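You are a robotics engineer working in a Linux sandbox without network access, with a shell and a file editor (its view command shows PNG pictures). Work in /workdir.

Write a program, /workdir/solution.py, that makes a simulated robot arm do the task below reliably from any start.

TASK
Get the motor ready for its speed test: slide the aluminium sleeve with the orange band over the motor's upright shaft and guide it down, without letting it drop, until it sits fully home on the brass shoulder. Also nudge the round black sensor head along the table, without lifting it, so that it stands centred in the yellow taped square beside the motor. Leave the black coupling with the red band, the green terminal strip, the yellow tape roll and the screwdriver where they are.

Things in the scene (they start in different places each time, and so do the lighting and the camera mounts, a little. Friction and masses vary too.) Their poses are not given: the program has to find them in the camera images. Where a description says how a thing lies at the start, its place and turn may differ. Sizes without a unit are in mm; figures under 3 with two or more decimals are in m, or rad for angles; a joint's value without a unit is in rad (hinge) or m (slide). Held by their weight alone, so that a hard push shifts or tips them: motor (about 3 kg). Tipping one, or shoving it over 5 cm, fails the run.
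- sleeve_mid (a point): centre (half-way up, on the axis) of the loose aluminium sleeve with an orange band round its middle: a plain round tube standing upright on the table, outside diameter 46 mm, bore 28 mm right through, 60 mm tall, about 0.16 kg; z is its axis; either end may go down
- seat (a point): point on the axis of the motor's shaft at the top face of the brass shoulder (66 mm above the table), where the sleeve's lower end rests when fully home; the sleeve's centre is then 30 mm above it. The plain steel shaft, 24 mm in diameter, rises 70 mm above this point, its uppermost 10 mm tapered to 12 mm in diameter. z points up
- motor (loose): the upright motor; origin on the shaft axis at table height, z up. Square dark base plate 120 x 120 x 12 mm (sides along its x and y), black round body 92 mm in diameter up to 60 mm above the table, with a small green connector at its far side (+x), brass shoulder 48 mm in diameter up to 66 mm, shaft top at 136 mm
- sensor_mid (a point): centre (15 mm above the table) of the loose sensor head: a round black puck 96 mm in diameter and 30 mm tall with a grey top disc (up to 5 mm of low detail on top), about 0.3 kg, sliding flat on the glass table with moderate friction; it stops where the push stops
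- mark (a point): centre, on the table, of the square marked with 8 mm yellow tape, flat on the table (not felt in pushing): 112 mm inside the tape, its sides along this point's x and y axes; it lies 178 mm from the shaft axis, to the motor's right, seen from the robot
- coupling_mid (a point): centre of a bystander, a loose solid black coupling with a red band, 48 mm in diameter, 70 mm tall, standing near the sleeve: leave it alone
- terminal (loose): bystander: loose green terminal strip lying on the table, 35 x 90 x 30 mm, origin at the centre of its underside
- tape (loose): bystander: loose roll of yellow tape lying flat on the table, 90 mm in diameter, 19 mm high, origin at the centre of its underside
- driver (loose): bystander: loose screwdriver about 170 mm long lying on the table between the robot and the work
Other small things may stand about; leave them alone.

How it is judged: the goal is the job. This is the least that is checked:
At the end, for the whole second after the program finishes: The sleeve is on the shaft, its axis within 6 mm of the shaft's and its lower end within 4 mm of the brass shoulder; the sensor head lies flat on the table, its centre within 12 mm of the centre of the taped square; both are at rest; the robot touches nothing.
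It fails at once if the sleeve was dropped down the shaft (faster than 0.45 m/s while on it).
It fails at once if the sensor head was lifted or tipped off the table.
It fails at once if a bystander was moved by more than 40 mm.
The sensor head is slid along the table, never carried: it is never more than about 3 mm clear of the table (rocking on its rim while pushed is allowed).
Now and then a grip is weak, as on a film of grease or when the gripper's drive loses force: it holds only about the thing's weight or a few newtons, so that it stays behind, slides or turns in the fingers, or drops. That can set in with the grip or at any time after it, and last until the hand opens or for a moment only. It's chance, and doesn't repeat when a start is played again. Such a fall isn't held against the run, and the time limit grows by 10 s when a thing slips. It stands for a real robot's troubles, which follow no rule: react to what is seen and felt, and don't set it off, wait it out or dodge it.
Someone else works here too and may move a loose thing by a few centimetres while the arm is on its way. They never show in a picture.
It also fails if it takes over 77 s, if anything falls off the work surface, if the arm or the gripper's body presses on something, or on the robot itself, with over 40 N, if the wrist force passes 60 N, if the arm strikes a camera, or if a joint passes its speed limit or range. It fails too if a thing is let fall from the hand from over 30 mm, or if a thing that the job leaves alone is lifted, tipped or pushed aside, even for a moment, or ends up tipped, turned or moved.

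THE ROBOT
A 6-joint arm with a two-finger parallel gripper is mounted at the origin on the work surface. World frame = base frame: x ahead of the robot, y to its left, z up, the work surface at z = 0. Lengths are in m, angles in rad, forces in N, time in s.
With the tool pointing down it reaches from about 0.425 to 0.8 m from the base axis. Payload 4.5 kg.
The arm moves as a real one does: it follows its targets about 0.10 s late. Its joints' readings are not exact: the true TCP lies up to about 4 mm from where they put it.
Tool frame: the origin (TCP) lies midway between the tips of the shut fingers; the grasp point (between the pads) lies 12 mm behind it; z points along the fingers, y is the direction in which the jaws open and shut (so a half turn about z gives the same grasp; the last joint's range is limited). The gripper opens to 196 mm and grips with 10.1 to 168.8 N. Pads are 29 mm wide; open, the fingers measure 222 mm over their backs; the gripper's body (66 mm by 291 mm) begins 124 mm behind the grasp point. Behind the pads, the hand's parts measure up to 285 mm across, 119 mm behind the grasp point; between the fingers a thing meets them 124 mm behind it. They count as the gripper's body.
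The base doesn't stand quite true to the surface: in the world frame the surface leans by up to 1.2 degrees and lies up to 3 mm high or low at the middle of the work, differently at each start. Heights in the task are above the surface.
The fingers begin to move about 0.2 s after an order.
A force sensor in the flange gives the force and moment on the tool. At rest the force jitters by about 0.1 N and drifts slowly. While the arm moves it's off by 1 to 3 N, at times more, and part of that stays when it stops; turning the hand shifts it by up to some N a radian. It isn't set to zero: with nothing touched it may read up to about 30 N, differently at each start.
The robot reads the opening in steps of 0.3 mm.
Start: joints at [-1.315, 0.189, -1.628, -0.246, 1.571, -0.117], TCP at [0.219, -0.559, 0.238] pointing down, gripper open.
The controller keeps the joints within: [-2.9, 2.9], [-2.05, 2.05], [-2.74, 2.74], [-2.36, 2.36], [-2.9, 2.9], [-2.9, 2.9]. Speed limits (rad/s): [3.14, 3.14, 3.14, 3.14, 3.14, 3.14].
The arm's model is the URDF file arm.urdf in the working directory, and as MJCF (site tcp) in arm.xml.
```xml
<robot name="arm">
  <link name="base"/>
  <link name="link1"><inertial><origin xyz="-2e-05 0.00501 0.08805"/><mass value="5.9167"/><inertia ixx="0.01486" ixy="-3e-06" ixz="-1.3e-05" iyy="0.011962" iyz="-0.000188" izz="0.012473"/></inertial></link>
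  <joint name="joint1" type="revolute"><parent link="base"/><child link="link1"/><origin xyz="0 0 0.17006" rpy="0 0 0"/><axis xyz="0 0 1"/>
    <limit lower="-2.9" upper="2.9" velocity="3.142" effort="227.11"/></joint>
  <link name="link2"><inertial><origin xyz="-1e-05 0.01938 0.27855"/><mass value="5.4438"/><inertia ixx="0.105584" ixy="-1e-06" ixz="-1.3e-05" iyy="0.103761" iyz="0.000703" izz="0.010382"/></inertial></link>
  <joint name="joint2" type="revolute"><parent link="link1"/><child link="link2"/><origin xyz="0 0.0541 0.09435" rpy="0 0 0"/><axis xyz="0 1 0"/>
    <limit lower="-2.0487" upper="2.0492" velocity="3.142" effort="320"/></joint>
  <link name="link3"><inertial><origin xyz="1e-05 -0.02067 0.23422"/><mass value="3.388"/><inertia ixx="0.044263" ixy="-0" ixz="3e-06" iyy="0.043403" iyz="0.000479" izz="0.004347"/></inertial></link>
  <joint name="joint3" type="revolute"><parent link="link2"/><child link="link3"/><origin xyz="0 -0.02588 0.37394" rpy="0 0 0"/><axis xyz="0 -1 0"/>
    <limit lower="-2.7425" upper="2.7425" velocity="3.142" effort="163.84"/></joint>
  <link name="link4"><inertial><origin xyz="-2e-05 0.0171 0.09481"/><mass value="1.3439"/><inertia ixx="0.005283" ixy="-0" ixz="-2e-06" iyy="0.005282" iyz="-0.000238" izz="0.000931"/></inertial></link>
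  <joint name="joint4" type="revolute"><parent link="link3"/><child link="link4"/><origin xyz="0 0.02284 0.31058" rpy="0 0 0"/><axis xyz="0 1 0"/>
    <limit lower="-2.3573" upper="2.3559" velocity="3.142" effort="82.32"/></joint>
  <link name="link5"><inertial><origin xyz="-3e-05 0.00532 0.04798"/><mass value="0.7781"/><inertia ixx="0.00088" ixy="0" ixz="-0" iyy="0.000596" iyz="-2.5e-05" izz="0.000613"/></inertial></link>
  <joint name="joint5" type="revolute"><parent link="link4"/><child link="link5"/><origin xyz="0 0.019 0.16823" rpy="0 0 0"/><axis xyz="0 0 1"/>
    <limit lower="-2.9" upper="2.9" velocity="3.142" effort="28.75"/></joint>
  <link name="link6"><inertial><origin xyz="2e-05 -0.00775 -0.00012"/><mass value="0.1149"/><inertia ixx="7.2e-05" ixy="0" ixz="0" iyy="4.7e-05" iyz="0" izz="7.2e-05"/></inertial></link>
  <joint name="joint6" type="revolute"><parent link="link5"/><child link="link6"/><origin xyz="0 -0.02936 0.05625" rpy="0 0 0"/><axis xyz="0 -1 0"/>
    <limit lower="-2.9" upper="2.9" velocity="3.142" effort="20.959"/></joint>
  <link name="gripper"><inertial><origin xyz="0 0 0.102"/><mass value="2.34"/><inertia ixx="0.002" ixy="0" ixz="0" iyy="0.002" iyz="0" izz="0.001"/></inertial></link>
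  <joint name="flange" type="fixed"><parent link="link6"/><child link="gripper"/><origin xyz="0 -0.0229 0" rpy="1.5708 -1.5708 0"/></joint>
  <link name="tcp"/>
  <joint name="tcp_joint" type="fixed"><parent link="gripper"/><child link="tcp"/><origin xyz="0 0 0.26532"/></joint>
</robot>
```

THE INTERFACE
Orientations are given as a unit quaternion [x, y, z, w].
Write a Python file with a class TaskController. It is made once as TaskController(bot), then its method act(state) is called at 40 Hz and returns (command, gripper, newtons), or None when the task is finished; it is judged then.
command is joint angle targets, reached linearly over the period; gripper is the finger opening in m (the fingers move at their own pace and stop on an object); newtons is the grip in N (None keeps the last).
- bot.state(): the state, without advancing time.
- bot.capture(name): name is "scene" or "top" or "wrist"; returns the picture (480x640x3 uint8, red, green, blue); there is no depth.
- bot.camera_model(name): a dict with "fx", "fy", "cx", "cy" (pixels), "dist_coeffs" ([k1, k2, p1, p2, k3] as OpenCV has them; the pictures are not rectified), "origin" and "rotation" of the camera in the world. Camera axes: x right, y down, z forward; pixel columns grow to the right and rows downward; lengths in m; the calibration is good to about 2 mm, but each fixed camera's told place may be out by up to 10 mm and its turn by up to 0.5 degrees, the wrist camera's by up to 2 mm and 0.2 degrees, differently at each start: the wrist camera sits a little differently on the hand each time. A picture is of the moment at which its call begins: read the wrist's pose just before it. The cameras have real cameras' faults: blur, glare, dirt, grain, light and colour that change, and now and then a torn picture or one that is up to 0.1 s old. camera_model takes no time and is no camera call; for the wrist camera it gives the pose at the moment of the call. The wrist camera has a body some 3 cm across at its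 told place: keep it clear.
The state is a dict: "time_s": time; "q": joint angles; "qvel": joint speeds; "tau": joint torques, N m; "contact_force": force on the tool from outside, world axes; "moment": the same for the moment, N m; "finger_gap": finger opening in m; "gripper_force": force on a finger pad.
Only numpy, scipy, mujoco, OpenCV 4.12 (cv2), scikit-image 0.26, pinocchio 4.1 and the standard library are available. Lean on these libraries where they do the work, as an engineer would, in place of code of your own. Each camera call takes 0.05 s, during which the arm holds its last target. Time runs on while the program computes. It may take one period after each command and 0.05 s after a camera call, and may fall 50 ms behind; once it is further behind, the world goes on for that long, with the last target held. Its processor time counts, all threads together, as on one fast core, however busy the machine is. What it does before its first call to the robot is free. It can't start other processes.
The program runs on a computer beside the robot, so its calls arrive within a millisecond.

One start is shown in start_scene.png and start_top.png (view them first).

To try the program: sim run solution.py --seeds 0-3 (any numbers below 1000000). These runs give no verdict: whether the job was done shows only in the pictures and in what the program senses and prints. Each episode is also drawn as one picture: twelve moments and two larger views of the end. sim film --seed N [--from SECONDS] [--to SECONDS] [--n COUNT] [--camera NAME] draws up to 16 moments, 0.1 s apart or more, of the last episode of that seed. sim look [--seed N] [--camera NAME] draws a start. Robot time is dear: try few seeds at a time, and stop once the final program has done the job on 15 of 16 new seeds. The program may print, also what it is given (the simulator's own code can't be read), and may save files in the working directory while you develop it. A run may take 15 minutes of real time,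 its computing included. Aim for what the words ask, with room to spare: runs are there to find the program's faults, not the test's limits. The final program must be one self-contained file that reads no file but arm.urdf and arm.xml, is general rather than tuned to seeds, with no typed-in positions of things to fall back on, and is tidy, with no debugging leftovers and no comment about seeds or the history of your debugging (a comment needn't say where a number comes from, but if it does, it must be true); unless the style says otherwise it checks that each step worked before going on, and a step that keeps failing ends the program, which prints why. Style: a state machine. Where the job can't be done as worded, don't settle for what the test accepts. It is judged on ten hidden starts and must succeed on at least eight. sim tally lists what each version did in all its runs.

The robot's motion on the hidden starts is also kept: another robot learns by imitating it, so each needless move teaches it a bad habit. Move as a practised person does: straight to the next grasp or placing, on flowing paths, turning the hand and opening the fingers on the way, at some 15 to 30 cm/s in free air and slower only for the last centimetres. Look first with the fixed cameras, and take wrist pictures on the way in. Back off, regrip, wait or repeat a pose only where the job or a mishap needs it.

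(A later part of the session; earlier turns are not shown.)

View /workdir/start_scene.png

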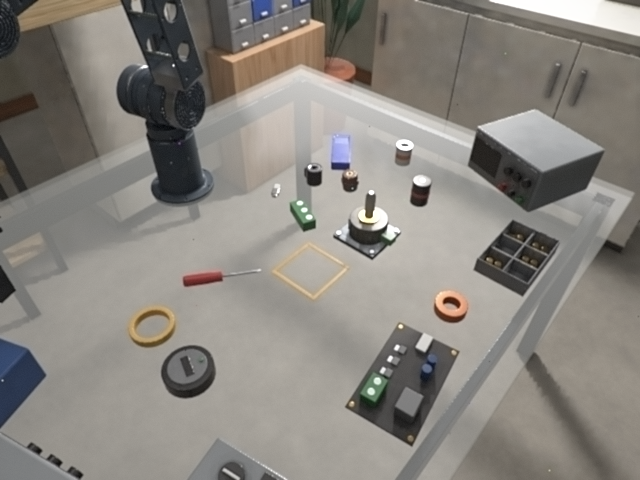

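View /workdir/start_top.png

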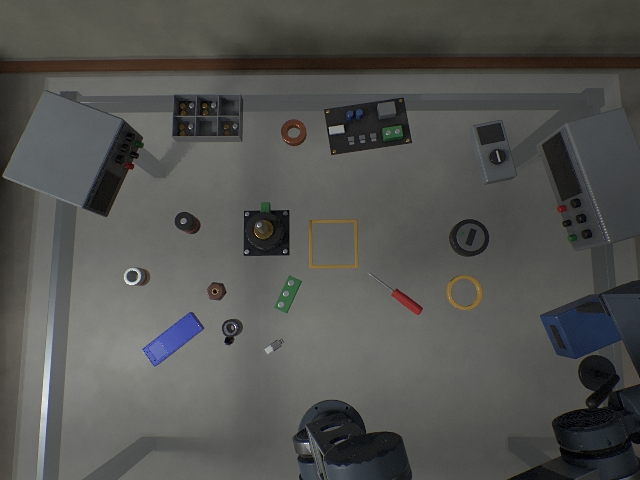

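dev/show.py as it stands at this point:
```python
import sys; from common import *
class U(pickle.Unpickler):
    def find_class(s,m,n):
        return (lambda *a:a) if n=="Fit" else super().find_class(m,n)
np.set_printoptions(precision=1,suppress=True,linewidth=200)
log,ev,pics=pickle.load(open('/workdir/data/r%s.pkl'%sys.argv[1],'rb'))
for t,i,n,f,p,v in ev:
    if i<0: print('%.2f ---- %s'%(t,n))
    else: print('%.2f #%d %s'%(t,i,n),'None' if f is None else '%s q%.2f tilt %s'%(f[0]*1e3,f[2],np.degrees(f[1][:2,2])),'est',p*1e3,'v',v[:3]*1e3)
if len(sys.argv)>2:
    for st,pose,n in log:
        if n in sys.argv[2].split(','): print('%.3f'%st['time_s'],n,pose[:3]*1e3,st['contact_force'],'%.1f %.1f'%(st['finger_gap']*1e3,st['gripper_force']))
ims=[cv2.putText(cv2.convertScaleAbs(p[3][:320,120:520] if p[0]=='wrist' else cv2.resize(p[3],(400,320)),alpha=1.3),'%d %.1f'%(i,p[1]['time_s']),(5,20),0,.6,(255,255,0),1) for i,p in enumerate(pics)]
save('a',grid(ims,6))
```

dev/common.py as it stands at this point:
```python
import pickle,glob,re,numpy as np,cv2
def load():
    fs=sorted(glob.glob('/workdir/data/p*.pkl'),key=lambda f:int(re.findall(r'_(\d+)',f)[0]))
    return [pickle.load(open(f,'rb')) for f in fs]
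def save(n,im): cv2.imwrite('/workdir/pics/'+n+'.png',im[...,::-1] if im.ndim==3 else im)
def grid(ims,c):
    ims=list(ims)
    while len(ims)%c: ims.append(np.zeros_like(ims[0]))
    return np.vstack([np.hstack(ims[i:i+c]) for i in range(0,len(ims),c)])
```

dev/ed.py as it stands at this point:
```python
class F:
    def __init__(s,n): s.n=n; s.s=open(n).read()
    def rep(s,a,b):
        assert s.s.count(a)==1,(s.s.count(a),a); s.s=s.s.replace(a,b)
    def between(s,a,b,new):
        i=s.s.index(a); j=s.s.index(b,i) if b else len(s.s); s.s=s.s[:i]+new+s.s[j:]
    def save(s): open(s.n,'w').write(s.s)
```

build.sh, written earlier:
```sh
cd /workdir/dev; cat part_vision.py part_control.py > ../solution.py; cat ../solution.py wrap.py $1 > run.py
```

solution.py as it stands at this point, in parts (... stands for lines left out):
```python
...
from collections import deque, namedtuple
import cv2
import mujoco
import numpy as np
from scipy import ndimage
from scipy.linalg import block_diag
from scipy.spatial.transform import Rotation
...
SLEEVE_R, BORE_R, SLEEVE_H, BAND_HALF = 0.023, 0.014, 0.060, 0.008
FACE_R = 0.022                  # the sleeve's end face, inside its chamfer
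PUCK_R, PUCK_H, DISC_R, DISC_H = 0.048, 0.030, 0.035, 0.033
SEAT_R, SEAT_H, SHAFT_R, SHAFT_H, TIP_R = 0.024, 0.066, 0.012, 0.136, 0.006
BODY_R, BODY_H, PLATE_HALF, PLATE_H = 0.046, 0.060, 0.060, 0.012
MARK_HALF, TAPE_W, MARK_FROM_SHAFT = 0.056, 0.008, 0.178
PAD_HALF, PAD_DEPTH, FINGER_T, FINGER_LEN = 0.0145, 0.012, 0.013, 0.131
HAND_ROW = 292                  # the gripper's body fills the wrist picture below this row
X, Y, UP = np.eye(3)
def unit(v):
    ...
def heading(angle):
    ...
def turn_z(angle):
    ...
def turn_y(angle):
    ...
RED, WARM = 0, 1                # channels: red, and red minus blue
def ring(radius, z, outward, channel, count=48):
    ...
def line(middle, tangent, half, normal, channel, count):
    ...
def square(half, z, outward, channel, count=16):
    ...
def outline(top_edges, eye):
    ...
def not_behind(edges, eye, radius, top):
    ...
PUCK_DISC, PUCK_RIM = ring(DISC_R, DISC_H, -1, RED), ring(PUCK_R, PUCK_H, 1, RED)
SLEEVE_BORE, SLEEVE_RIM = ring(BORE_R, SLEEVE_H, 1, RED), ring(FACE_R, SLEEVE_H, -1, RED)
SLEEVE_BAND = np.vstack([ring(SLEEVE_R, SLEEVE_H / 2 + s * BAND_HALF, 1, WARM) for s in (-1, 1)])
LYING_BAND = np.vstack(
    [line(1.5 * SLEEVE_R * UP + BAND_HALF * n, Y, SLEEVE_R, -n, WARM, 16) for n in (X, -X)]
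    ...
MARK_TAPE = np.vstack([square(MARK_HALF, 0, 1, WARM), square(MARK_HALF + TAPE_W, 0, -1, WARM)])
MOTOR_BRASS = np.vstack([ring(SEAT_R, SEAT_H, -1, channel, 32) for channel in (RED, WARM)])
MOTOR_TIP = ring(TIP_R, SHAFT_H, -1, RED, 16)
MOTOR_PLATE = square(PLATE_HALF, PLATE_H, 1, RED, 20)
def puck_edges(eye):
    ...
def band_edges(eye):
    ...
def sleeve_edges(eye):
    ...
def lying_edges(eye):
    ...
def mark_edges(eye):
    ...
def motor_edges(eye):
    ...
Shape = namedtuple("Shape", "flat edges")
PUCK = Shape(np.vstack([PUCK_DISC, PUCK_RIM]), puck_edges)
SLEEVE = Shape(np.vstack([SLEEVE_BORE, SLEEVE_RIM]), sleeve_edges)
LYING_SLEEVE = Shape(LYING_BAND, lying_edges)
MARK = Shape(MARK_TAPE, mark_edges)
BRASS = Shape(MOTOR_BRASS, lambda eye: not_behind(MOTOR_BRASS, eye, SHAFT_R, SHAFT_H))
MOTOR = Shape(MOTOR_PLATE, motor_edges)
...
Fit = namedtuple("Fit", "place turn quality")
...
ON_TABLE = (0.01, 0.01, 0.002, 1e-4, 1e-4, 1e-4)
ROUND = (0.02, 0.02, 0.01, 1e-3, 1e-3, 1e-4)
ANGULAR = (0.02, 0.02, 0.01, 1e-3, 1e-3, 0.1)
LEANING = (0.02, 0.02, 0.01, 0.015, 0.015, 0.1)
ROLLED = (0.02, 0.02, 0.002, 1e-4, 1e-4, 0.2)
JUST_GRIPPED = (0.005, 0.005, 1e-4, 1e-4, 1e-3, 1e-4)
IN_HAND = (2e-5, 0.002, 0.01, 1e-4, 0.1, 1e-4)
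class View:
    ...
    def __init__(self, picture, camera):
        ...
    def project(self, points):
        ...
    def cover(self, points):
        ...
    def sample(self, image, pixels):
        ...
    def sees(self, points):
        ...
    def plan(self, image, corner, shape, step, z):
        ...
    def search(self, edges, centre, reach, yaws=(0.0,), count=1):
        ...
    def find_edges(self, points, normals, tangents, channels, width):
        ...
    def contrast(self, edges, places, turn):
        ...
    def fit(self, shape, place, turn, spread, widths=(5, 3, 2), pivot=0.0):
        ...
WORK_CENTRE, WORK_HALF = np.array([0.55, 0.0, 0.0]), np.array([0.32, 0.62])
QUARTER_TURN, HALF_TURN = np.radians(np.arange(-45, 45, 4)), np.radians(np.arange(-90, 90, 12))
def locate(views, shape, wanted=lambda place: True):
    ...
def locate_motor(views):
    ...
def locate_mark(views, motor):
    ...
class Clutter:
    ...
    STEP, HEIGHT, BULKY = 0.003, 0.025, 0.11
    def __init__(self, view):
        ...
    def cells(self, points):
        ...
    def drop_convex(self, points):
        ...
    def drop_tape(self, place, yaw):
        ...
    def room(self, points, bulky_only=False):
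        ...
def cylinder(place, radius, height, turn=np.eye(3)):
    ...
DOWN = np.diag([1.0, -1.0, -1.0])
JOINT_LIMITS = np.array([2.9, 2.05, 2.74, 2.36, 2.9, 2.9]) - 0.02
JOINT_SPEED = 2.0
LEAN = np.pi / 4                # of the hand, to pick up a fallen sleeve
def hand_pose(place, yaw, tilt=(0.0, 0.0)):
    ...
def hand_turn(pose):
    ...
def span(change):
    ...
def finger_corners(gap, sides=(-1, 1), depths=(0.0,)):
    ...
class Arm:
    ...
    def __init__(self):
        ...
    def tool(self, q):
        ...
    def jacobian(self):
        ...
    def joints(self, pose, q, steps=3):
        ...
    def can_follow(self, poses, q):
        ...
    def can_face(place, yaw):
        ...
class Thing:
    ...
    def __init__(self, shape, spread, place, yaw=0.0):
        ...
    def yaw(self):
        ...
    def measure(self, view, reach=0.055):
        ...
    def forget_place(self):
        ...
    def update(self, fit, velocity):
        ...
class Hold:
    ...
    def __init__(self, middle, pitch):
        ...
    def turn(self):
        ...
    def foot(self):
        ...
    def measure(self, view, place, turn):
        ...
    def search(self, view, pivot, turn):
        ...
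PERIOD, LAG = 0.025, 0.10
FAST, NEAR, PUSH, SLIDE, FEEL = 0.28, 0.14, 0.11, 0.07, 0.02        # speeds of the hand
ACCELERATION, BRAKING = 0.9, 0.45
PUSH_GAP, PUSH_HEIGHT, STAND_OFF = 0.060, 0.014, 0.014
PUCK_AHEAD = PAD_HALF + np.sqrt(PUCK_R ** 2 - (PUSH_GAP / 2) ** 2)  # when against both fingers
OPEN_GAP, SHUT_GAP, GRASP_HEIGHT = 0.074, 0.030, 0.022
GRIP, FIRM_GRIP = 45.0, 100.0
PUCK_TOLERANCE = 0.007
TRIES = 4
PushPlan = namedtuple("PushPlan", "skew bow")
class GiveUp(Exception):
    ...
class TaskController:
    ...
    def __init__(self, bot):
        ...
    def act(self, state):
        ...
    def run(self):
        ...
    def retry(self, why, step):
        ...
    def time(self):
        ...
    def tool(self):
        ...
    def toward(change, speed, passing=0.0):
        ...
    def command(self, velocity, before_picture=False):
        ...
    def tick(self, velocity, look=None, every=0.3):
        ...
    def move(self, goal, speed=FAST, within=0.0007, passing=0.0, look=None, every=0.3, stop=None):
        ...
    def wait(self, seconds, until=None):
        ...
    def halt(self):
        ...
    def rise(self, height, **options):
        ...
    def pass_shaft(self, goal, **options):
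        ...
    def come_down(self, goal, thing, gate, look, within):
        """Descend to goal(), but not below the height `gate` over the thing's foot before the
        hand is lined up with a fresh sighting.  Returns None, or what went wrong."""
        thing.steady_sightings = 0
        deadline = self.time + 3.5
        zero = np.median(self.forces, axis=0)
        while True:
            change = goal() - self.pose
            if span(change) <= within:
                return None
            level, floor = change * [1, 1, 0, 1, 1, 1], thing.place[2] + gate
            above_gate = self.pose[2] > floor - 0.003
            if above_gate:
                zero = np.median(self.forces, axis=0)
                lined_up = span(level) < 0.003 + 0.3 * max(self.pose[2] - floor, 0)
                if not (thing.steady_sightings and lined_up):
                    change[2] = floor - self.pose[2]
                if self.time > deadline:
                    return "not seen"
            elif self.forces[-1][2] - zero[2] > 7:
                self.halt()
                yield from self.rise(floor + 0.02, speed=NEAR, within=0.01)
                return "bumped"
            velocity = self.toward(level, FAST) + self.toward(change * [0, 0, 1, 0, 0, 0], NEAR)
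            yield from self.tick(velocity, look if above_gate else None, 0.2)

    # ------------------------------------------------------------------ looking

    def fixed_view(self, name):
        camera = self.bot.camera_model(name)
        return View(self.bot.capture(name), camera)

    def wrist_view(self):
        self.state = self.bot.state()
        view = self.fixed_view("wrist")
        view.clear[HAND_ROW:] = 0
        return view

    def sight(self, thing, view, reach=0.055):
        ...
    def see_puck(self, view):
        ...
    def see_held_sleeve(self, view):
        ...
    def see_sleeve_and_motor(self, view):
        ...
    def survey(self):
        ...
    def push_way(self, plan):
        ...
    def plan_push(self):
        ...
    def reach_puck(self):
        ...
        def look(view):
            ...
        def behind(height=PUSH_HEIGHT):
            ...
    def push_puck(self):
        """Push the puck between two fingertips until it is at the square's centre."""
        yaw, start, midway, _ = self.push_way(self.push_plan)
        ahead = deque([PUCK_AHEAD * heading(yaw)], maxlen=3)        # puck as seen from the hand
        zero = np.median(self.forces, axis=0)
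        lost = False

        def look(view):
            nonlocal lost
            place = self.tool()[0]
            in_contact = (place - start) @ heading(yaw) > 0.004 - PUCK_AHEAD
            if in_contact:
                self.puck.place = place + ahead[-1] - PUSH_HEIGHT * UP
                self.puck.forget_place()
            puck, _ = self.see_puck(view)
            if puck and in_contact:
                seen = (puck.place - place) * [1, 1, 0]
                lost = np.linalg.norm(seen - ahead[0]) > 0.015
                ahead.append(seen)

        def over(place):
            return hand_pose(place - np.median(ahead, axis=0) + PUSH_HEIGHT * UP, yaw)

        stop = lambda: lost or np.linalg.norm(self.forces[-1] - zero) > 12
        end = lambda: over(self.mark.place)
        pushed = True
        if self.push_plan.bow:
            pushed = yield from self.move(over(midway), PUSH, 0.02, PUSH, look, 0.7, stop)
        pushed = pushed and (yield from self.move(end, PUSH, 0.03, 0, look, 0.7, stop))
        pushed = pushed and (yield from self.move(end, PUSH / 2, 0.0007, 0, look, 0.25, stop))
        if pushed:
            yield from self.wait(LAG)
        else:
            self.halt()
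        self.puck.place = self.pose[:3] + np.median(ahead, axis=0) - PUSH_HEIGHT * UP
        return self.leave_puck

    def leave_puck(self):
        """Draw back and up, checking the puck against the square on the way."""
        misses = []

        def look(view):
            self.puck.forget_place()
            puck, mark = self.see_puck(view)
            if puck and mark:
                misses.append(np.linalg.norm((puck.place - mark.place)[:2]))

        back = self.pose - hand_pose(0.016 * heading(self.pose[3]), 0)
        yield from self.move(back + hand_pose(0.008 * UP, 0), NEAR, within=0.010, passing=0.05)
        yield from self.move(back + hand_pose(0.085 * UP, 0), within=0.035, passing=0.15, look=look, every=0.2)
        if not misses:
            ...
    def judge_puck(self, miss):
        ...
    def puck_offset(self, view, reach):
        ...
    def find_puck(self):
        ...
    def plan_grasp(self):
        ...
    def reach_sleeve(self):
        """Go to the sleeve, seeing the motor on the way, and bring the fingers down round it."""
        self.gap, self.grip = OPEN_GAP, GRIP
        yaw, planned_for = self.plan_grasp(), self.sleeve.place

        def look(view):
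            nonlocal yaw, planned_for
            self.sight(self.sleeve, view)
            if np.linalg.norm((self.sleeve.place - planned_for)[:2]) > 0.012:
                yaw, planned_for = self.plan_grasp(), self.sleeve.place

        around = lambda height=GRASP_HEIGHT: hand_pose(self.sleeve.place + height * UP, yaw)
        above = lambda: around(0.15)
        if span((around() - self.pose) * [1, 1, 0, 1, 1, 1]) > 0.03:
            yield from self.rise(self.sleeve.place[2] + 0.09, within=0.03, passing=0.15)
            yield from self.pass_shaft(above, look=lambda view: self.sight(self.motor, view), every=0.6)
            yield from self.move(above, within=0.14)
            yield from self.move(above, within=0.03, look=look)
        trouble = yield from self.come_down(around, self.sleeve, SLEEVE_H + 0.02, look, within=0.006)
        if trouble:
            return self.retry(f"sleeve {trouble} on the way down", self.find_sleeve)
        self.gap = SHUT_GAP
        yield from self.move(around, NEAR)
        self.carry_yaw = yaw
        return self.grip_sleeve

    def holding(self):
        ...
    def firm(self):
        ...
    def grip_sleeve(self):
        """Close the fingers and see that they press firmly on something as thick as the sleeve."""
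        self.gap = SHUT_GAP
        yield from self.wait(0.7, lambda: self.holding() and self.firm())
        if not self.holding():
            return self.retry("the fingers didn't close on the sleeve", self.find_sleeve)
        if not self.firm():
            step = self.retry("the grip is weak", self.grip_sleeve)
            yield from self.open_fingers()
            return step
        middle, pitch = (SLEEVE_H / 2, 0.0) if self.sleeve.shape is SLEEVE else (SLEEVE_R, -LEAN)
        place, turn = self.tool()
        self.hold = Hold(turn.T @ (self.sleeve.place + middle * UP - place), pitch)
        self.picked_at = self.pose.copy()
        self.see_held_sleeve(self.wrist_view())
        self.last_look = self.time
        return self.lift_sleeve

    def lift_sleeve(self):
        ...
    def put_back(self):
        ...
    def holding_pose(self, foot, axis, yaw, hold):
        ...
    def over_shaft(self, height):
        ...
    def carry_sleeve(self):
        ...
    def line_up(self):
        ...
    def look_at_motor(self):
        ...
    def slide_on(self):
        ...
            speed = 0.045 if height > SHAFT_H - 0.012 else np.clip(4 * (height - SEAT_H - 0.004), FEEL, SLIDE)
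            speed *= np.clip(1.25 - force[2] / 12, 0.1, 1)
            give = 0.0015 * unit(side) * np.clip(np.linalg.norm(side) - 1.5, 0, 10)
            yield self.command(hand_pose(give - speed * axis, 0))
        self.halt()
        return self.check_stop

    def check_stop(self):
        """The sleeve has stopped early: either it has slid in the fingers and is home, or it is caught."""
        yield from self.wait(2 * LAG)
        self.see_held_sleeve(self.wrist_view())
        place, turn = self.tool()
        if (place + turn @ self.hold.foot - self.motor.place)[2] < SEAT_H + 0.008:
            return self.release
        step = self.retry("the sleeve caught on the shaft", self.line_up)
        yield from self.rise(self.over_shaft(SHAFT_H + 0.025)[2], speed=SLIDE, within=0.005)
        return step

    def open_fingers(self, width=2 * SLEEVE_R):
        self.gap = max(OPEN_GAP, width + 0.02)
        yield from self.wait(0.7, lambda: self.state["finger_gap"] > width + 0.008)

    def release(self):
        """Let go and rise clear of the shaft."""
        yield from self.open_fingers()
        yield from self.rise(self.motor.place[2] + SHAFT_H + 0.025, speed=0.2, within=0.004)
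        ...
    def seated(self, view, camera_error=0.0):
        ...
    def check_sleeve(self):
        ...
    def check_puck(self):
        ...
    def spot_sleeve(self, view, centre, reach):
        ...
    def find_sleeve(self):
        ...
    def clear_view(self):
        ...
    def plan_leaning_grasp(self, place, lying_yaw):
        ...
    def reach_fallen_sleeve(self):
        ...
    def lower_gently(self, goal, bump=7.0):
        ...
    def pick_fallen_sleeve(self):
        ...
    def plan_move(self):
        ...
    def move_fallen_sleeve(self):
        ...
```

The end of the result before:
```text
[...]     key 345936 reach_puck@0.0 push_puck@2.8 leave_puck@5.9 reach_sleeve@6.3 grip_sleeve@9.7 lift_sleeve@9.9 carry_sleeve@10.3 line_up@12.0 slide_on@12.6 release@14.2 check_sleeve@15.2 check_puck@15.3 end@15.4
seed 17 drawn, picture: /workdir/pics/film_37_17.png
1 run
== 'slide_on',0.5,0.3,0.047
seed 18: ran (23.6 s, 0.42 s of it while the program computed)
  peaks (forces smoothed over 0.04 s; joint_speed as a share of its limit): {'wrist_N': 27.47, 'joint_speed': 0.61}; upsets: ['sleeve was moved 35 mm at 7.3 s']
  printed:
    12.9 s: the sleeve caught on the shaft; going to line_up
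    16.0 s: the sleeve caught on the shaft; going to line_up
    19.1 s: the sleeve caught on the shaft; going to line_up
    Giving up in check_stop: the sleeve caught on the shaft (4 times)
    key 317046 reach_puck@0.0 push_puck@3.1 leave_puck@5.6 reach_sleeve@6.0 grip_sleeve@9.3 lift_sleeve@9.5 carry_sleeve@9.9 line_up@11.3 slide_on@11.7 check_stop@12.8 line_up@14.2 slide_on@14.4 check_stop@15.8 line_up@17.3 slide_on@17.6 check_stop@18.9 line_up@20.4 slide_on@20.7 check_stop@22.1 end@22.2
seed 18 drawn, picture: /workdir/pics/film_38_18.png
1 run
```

```bash
cd /workdir/dev; python plot.py 345936; python show.py 345936 | grep held | cut -c1-60; python show.py 327314 | sed -n '/lift_sleeve/,$p' | head -12| cut -c1-100;  python show.py 317046 slide_on,check_stop | sed -n '/line_up/,$p' | cut -c1-100 | head -100 | awk 'NR<16||NR>62'; python - <<'E'
from common import *
o=[]
for k,t in (('327314',9.4),('345936',10.3),('317046',11.5)):
    log,ev,pics=pickle.load(open('../data/r%s.pkl'%k,'rb'))
    o+=[cv2.resize(cv2.convertScaleAbs(p[3][185:305,246:366],alpha=1.4),(400,400),interpolation=cv2.INTER_CUBIC) for p in pics if p[1]['time_s']>t][:4]
save('a',grid(o,4))
E
```

View /workdir/pics/a.png

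```text
345936 foot height at stop 66.6 side max 1.8 fz end [ 0.3  0.3  8.4  8.5 11.7 10.   6.3  4.6  4.5  4.7  4.5  4.8  2.5  1.4] held [-1.   0.2 22.7]
9.88 #18 held [-1.   0.1 22.7] q1.00 tilt [0. 0.] est [-1.  
10.12 #19 held [-1.   0.1 22.7] q1.00 tilt [0. 0.] est [-1. 
10.62 #20 held [-1.   0.1 22.7] q1.00 tilt [0. 0.] est [-1. 
11.12 #21 held [-1.   0.1 22.7] q1.00 tilt [0. 0.] est [-1. 
11.55 #22 held [-1.   0.2 22.7] q1.00 tilt [0. 0.] est [-1. 
11.82 #23 held [-1.   0.2 22.7] q1.00 tilt [0. 0.] est [-1. 
12.05 #24 held [-1.   0.2 22.7] q1.00 tilt [0. 0.] est [-1. 
12.30 #25 held [-1.   0.2 22.7] q1.00 tilt [0. 0.] est [-1. 
12.55 #26 held [-1.   0.2 22.7] q1.00 tilt [0. 0.] est [-1. 
9.47 ---- lift_sleeve
9.69 #20 held [-0.7  0.7 22.8] q1.00 tilt [0. 0.] est [-0.7  0.7 22.8] v [ -0.    0.  202.4]
9.94 #21 held [-1.   0.8 33. ] q1.00 tilt [0.4 0. ] est [-1.   0.8 33. ] v [  0.   -0.  279.9]
9.94 ---- put_back
10.09 #22 held [-1.   0.7 33. ] q1.00 tilt [0.4 0. ] est [-1.   0.7 33. ] v [0. 0. 0.]
11.14 ---- find_sleeve
12.42 ---- reach_sleeve
12.59 #24 sleeve [488.4 401.5  -4.6] q0.88 tilt [0. 0.] est [488.4 401.5  -4.3] v [ 0.6  0.2 18.7]
12.92 #25 sleeve [487.6 401.7  -5.4] q0.84 tilt [0. 0.] est [488.  401.6  -4.6] v [ 2.2  0.1 86.4]
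13.19 #26 sleeve [487.1 402.9  -2.8] q0.89 tilt [0. 0.] est [487.5 402.3  -4. ] v [0.3 0.3 6.3]
13.44 #27 sleeve [486.6 403.4  -3.1] q0.86 tilt [0. 0.] est [487.  402.8  -3.9] v [  -1.3    2.1 -13
13.69 #28 sleeve [486.4 403.6  -3.2] q0.83 tilt [0. 0.] est [486.7 403.2  -3.8] v [  -0.9    1.1 -14
11.30 ---- line_up
11.43 #24 held [-0.6 -0.2 22.9] q1.00 tilt [0. 0.] est [-0.6 -0.2 22.9] v [ 22.8 -44.1 -49.5]
11.43 #24 motor [656.8 140.1   2.1] q0.94 tilt [-0.5  0.4] est [656.4 140.7   2.4] v [ 22.8 -44.1 -4
11.68 #25 held [-0.6 -0.3 22.9] q1.00 tilt [0. 0.] est [-0.6 -0.3 22.9] v [  4.3  -9.4 -50. ]
11.68 #25 motor [656.7 140.2   1.7] q0.95 tilt [-0.6  0.4] est [656.6 140.4   2.2] v [  4.3  -9.4 -5
11.68 ---- slide_on
12.75 ---- check_stop
12.95 #26 held [-1.2 -0.1 47. ] q1.00 tilt [0.6 0. ] est [-1.2 -0.1 47. ] v [0. 0. 0.]
14.20 ---- line_up
14.22 #27 held [-1.2 -0.1 47. ] q1.00 tilt [0.6 0. ] est [-1.2 -0.1 47. ] v [-7.3 -1.1 -2.9]
14.22 #27 motor [657.8 140.5   2. ] q0.95 tilt [-0.5  0.4] est [657.2 140.4   2.1] v [-7.3 -1.1 -2.9
14.45 #28 held [-1.2 -0.1 47. ] q1.00 tilt [0.6 0. ] est [-1.2 -0.1 47. ] v [ -1.2  -0.  -50. ]
14.45 #28 motor [657.8 140.4   1.9] q0.94 tilt [-0.5  0.4] est [657.5 140.4   2. ] v [ -1.2  -0.  -5
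14.45 ---- slide_on
15.82 ---- check_stop
12.450 slide_on [655.9 142.1 134.8] [-2.2 -7.2  1.4] 46.6 0.0
12.475 slide_on [656.  142.1 133.1] [-2.3 -8.1  1.3] 46.9 0.0
12.500 slide_on [656.  142.1 131.3] [-1.8 -7.9  1. ] 46.9 0.0
12.525 slide_on [656.  142.1 129.6] [-2.  -7.6  0.8] 46.9 0.0
12.550 slide_on [656.  142.1 127.8] [-1.8 -8.3  0. ] 46.9 0.0
12.575 slide_on [656.  142.1 126.1] [-2.  -7.6 -0. ] 46.9 0.0
12.600 slide_on [656.  142.1 124.3] [-2.3 -7.5  0.2] 46.9 0.0
12.625 slide_on [656.1 142.1 122.6] [-2.1 -8.   0.4] 46.9 0.0
12.650 slide_on [656.1 142.  120.8] [-2.2 -7.8  0.7] 46.9 0.0
12.675 slide_on [656.1 142.  119.1] [-2.1 -7.8  0.5] 46.9 0.0
12.700 slide_on [656.1 142.  117.3] [-1.8 -7.8  0.8] 46.9 0.0
12.725 slide_on [656.1 142.  116. ] [-5.7 -8.9 13.9] 45.6 12.3
12.750 check_stop [657.5 142.3 123.9] [-5.  -8.2 24.4] 44.5 45.1
12.775 check_stop [657.5 142.3 123.9] [-16.5  -9.2  38.9] 44.5 45.1
12.800 check_stop [657.5 142.3 123.9] [-0.8 -8.9 19.8] 44.5 45.0
12.825 check_stop [657.5 142.3 123.9] [ 0.3 -7.6  8.3] 44.5 45.0
12.850 check_stop [657.5 142.3 123.9] [-0.3 -8.6  8. ] 44.5 45.0
12.875 check_stop [657.5 142.3 123.9] [-0.1 -8.4  7. ] 44.5 45.0
12.900 check_stop [657.5 142.3 123.9] [-0.3 -8.8  6.4] 44.5 45.0
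12.925 check_stop [657.5 142.3 123.9] [-0.6 -8.3  5.7] 44.5 45.0
12.950 check_stop [657.5 142.3 124.5] [-0.3 -8.   6. ] 44.5 45.0
13.025 check_stop [657.5 142.3 127.1] [-0.6 -8.1  6.3] 43.8 100.1
13.050 check_stop [657.5 142.3 128.7] [-0.6 -8.1  5.9] 43.5 100.0
13.075 check_stop [657.5 142.3 130.4] [ 0.4 -7.8  1.9] 43.5 100.0
13.100 check_stop [657.5 142.3 132.1] [-1.4 -7.5 -2.2] 43.5 100.0
13.125 check_stop [657.5 142.3 133.8] [-2.3 -7.9 -3.4] 43.5 100.0
13.150 check_stop [657.5 142.3 135.6] [-2.1 -8.  -4.1] 43.5 100.0
13.175 check_stop [657.5 142.3 137.3] [-1.9 -8.3 -3.8] 43.5 100.0
13.200 check_stop [657.5 142.3 139.1] [-1.4 -7.7 -2.8] 43.5 100.0
13.225 check_stop [657.5 142.3 140.8] [-1.6 -7.8 -2.5] 43.5 100.0
13.250 check_stop [657.5 142.3 142.6] [-1.5 -7.9 -1.4] 43.5 100.0
13.275 check_stop [657.5 142.3 144.3] [-1.9 -7.9 -1.4] 43.5 100.0
13.300 check_stop [657.5 142.3 146.1] [-1.2 -7.9 -1.5] 43.5 100.0
13.325 check_stop [657.5 142.3 147.8] [-1.7 -7.7 -1.5] 43.5 100.0
13.350 check_stop [657.5 142.3 149.6] [-2.  -8.  -1.3] 43.5 100.0
13.375 check_stop [657.5 142.3 151.3] [-1.8 -7.8 -1.4] 43.5 100.0
13.400 check_stop [657.5 142.3 153.1] [-1.3 -7.5 -1.6] 43.5 100.0
13.425 check_stop [657.5 142.3 154.8] [-1.5 -7.9 -1.9] 43.5 100.0
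```

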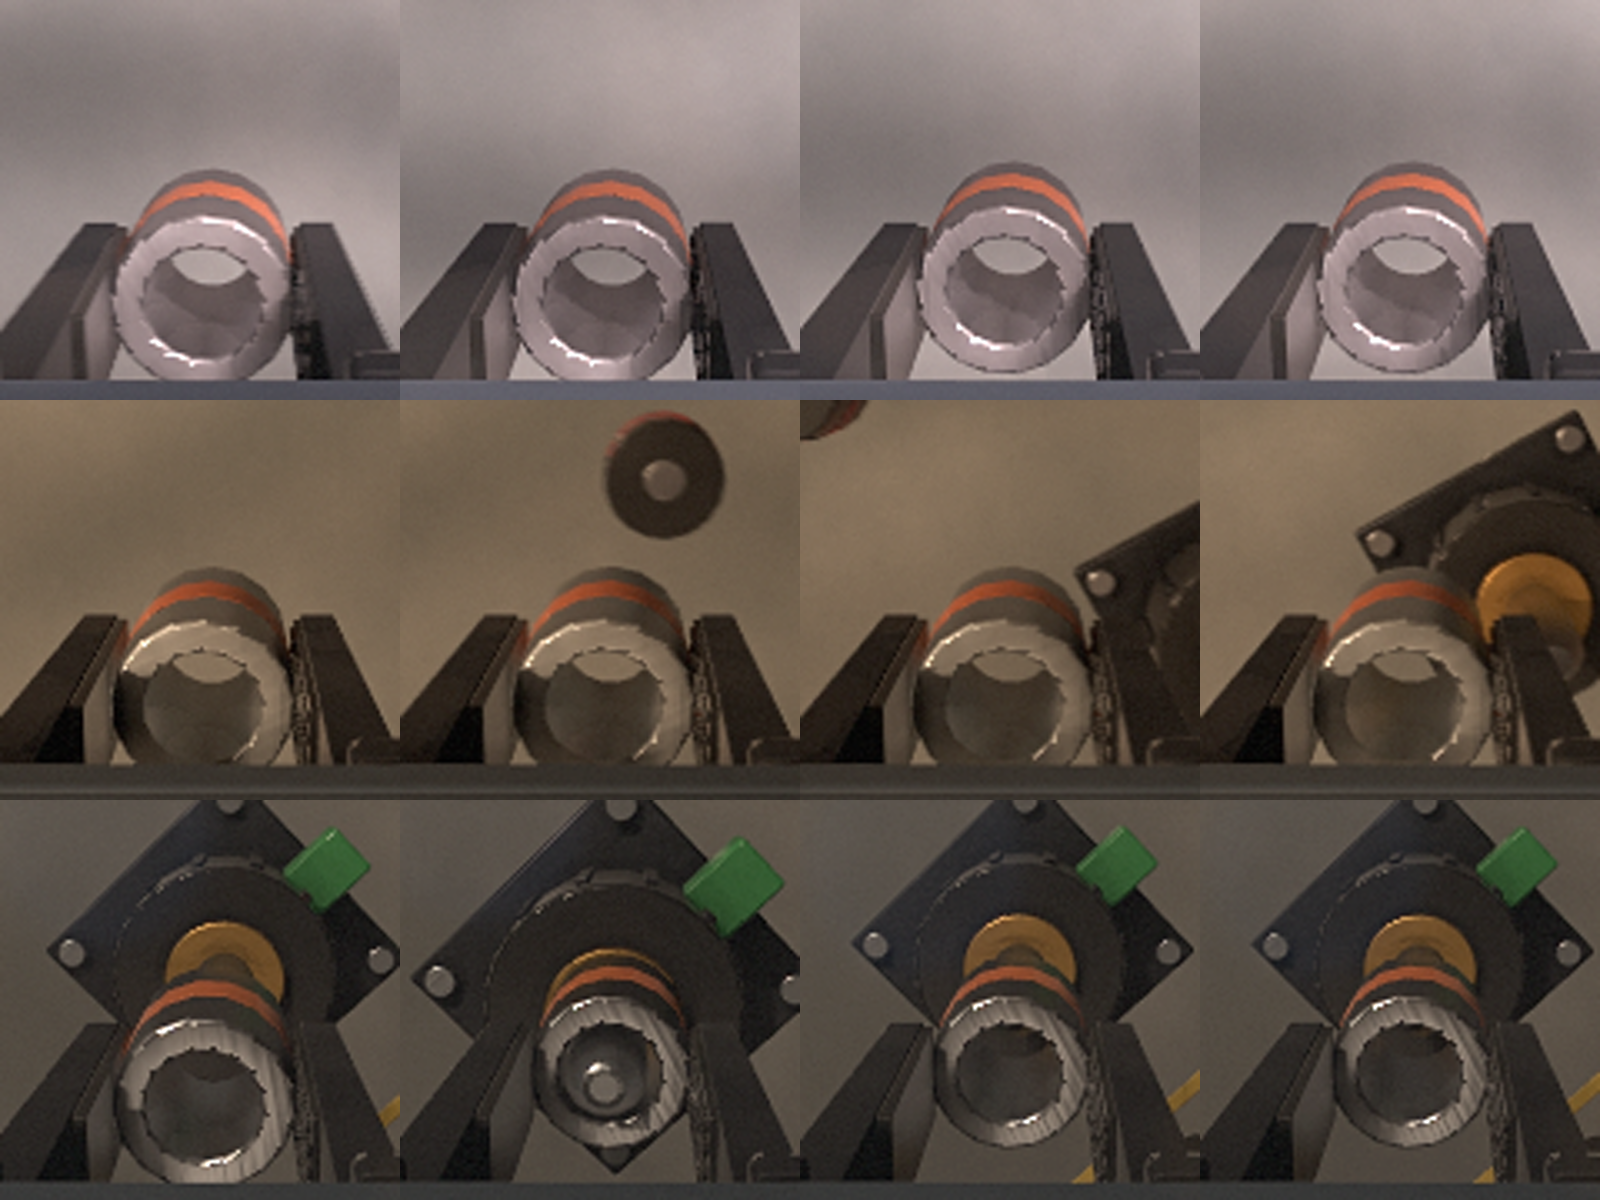

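```bash
cd /workdir/dev; python - <<'E'
from ed import F
c=F('part_control.py')
c.between("    def check_stop(self):","    def open_fingers",'''    def check_stop(self):
        """The sleeve has stopped early: either it has slid in the fingers and is home, or it is caught."""
        yield from self.wait(2 * LAG)
        view = self.wrist_view()
        home = self.seated(view)
        self.see_held_sleeve(view)
        place, turn = self.tool()
        if home or (place + turn @ self.hold.foot - self.motor.place)[2] < SEAT_H + 0.012:
            return self.release
        step = self.retry("the sleeve caught on the shaft", self.line_up)
        yield from self.rise(self.over_shaft(SHAFT_H + 0.025)[2], speed=SLIDE, within=0.005)
        return step

''')
c.rep("""            self.halt()
        return self.find_sleeve
""","""            self.halt()
        return self.regrip

    def regrip(self):
        \"\"\"Open the fingers and take the sleeve again if it stands just under them.\"\"\"
        yield from self.open_fingers()
        yield from self.wait(LAG)
        self.sleeve.forget_place()
        if self.sleeve.shape is not SLEEVE or not self.sight(self.sleeve, self.wrist_view(), 0.012):
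            return self.find_sleeve
        around = hand_pose(self.sleeve.place + GRASP_HEIGHT * UP, self.carry_yaw)
        if np.linalg.norm((around - self.pose)[:2]) > 0.008:
            return self.find_sleeve
        zero = np.median(self.forces, axis=0)
        if (yield from self.move(around, NEAR, 0.002, stop=lambda: self.forces[-1][2] - zero[2] > 8)):
            return self.grip_sleeve
        self.halt()
        return self.find_sleeve
""")
c.rep("        self.gap = SHUT_GAP\n        yield from self.wait(0.7, lambda: self.holding()","        self.gap, self.grip = SHUT_GAP, GRIP\n        yield from self.wait(0.7, lambda: self.holding()")
c.save()
E
sh build.sh; cat > t9.py <<'E'
import sys,os,glob; os.chdir('/workdir'); sys.path.insert(0,'/workdir')
from solution import *
from common import *
np.set_printoptions(precision=1,suppress=True,linewidth=220)
for f in sorted(glob.glob('data/r*.pkl'),key=os.path.getmtime)[2:]:
    log,ev,pics=pickle.load(open(f,'rb')); M=[e for e in ev if e[2]=='motor' and e[3]]
    if not M: continue
    t=TaskController(None); t.motor=Thing(MOTOR,LEANING,M[-1][4]); t.motor.turn=M[-1][3][1]
    t0=[e[0] for e in ev if e[2]=='line_up']; s=''
    if not t0: continue
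    for p in pics[:2]+[p for p in pics if p[1]['time_s']>t0[0]]:
        v=View(p[3],p[2])
        if p[0]=='wrist': v.clear[HAND_ROW:]=0
        s+=(p[0][0].upper() if t.seated(v,0 if p[0]=='wrist' else .015) else p[0][0])
    print(f,s)
E
python t9.py
```

```text
data/r316665.pkl tswwwW
data/r325986.pkl tswwwW
data/r324124.pkl tswwwW
data/r329767.pkl tswwwW
data/r368289.pkl tswwwW
data/r298017.pkl tswwwW
data/r369450.pkl tswwwWt
data/r355935.pkl TswwwwwwwwwwWTs
data/r310814.pkl TswwwWt
data/r364116.pkl TswwWT
data/r317132.pkl tswwwwwwTsWTs
data/r334911.pkl TswwWt
data/r320815.pkl tswwWt
data/r327314.pkl tswwWt
data/r345936.pkl tswwwWt
data/r317046.pkl tswwwwwWwwWwwW
```

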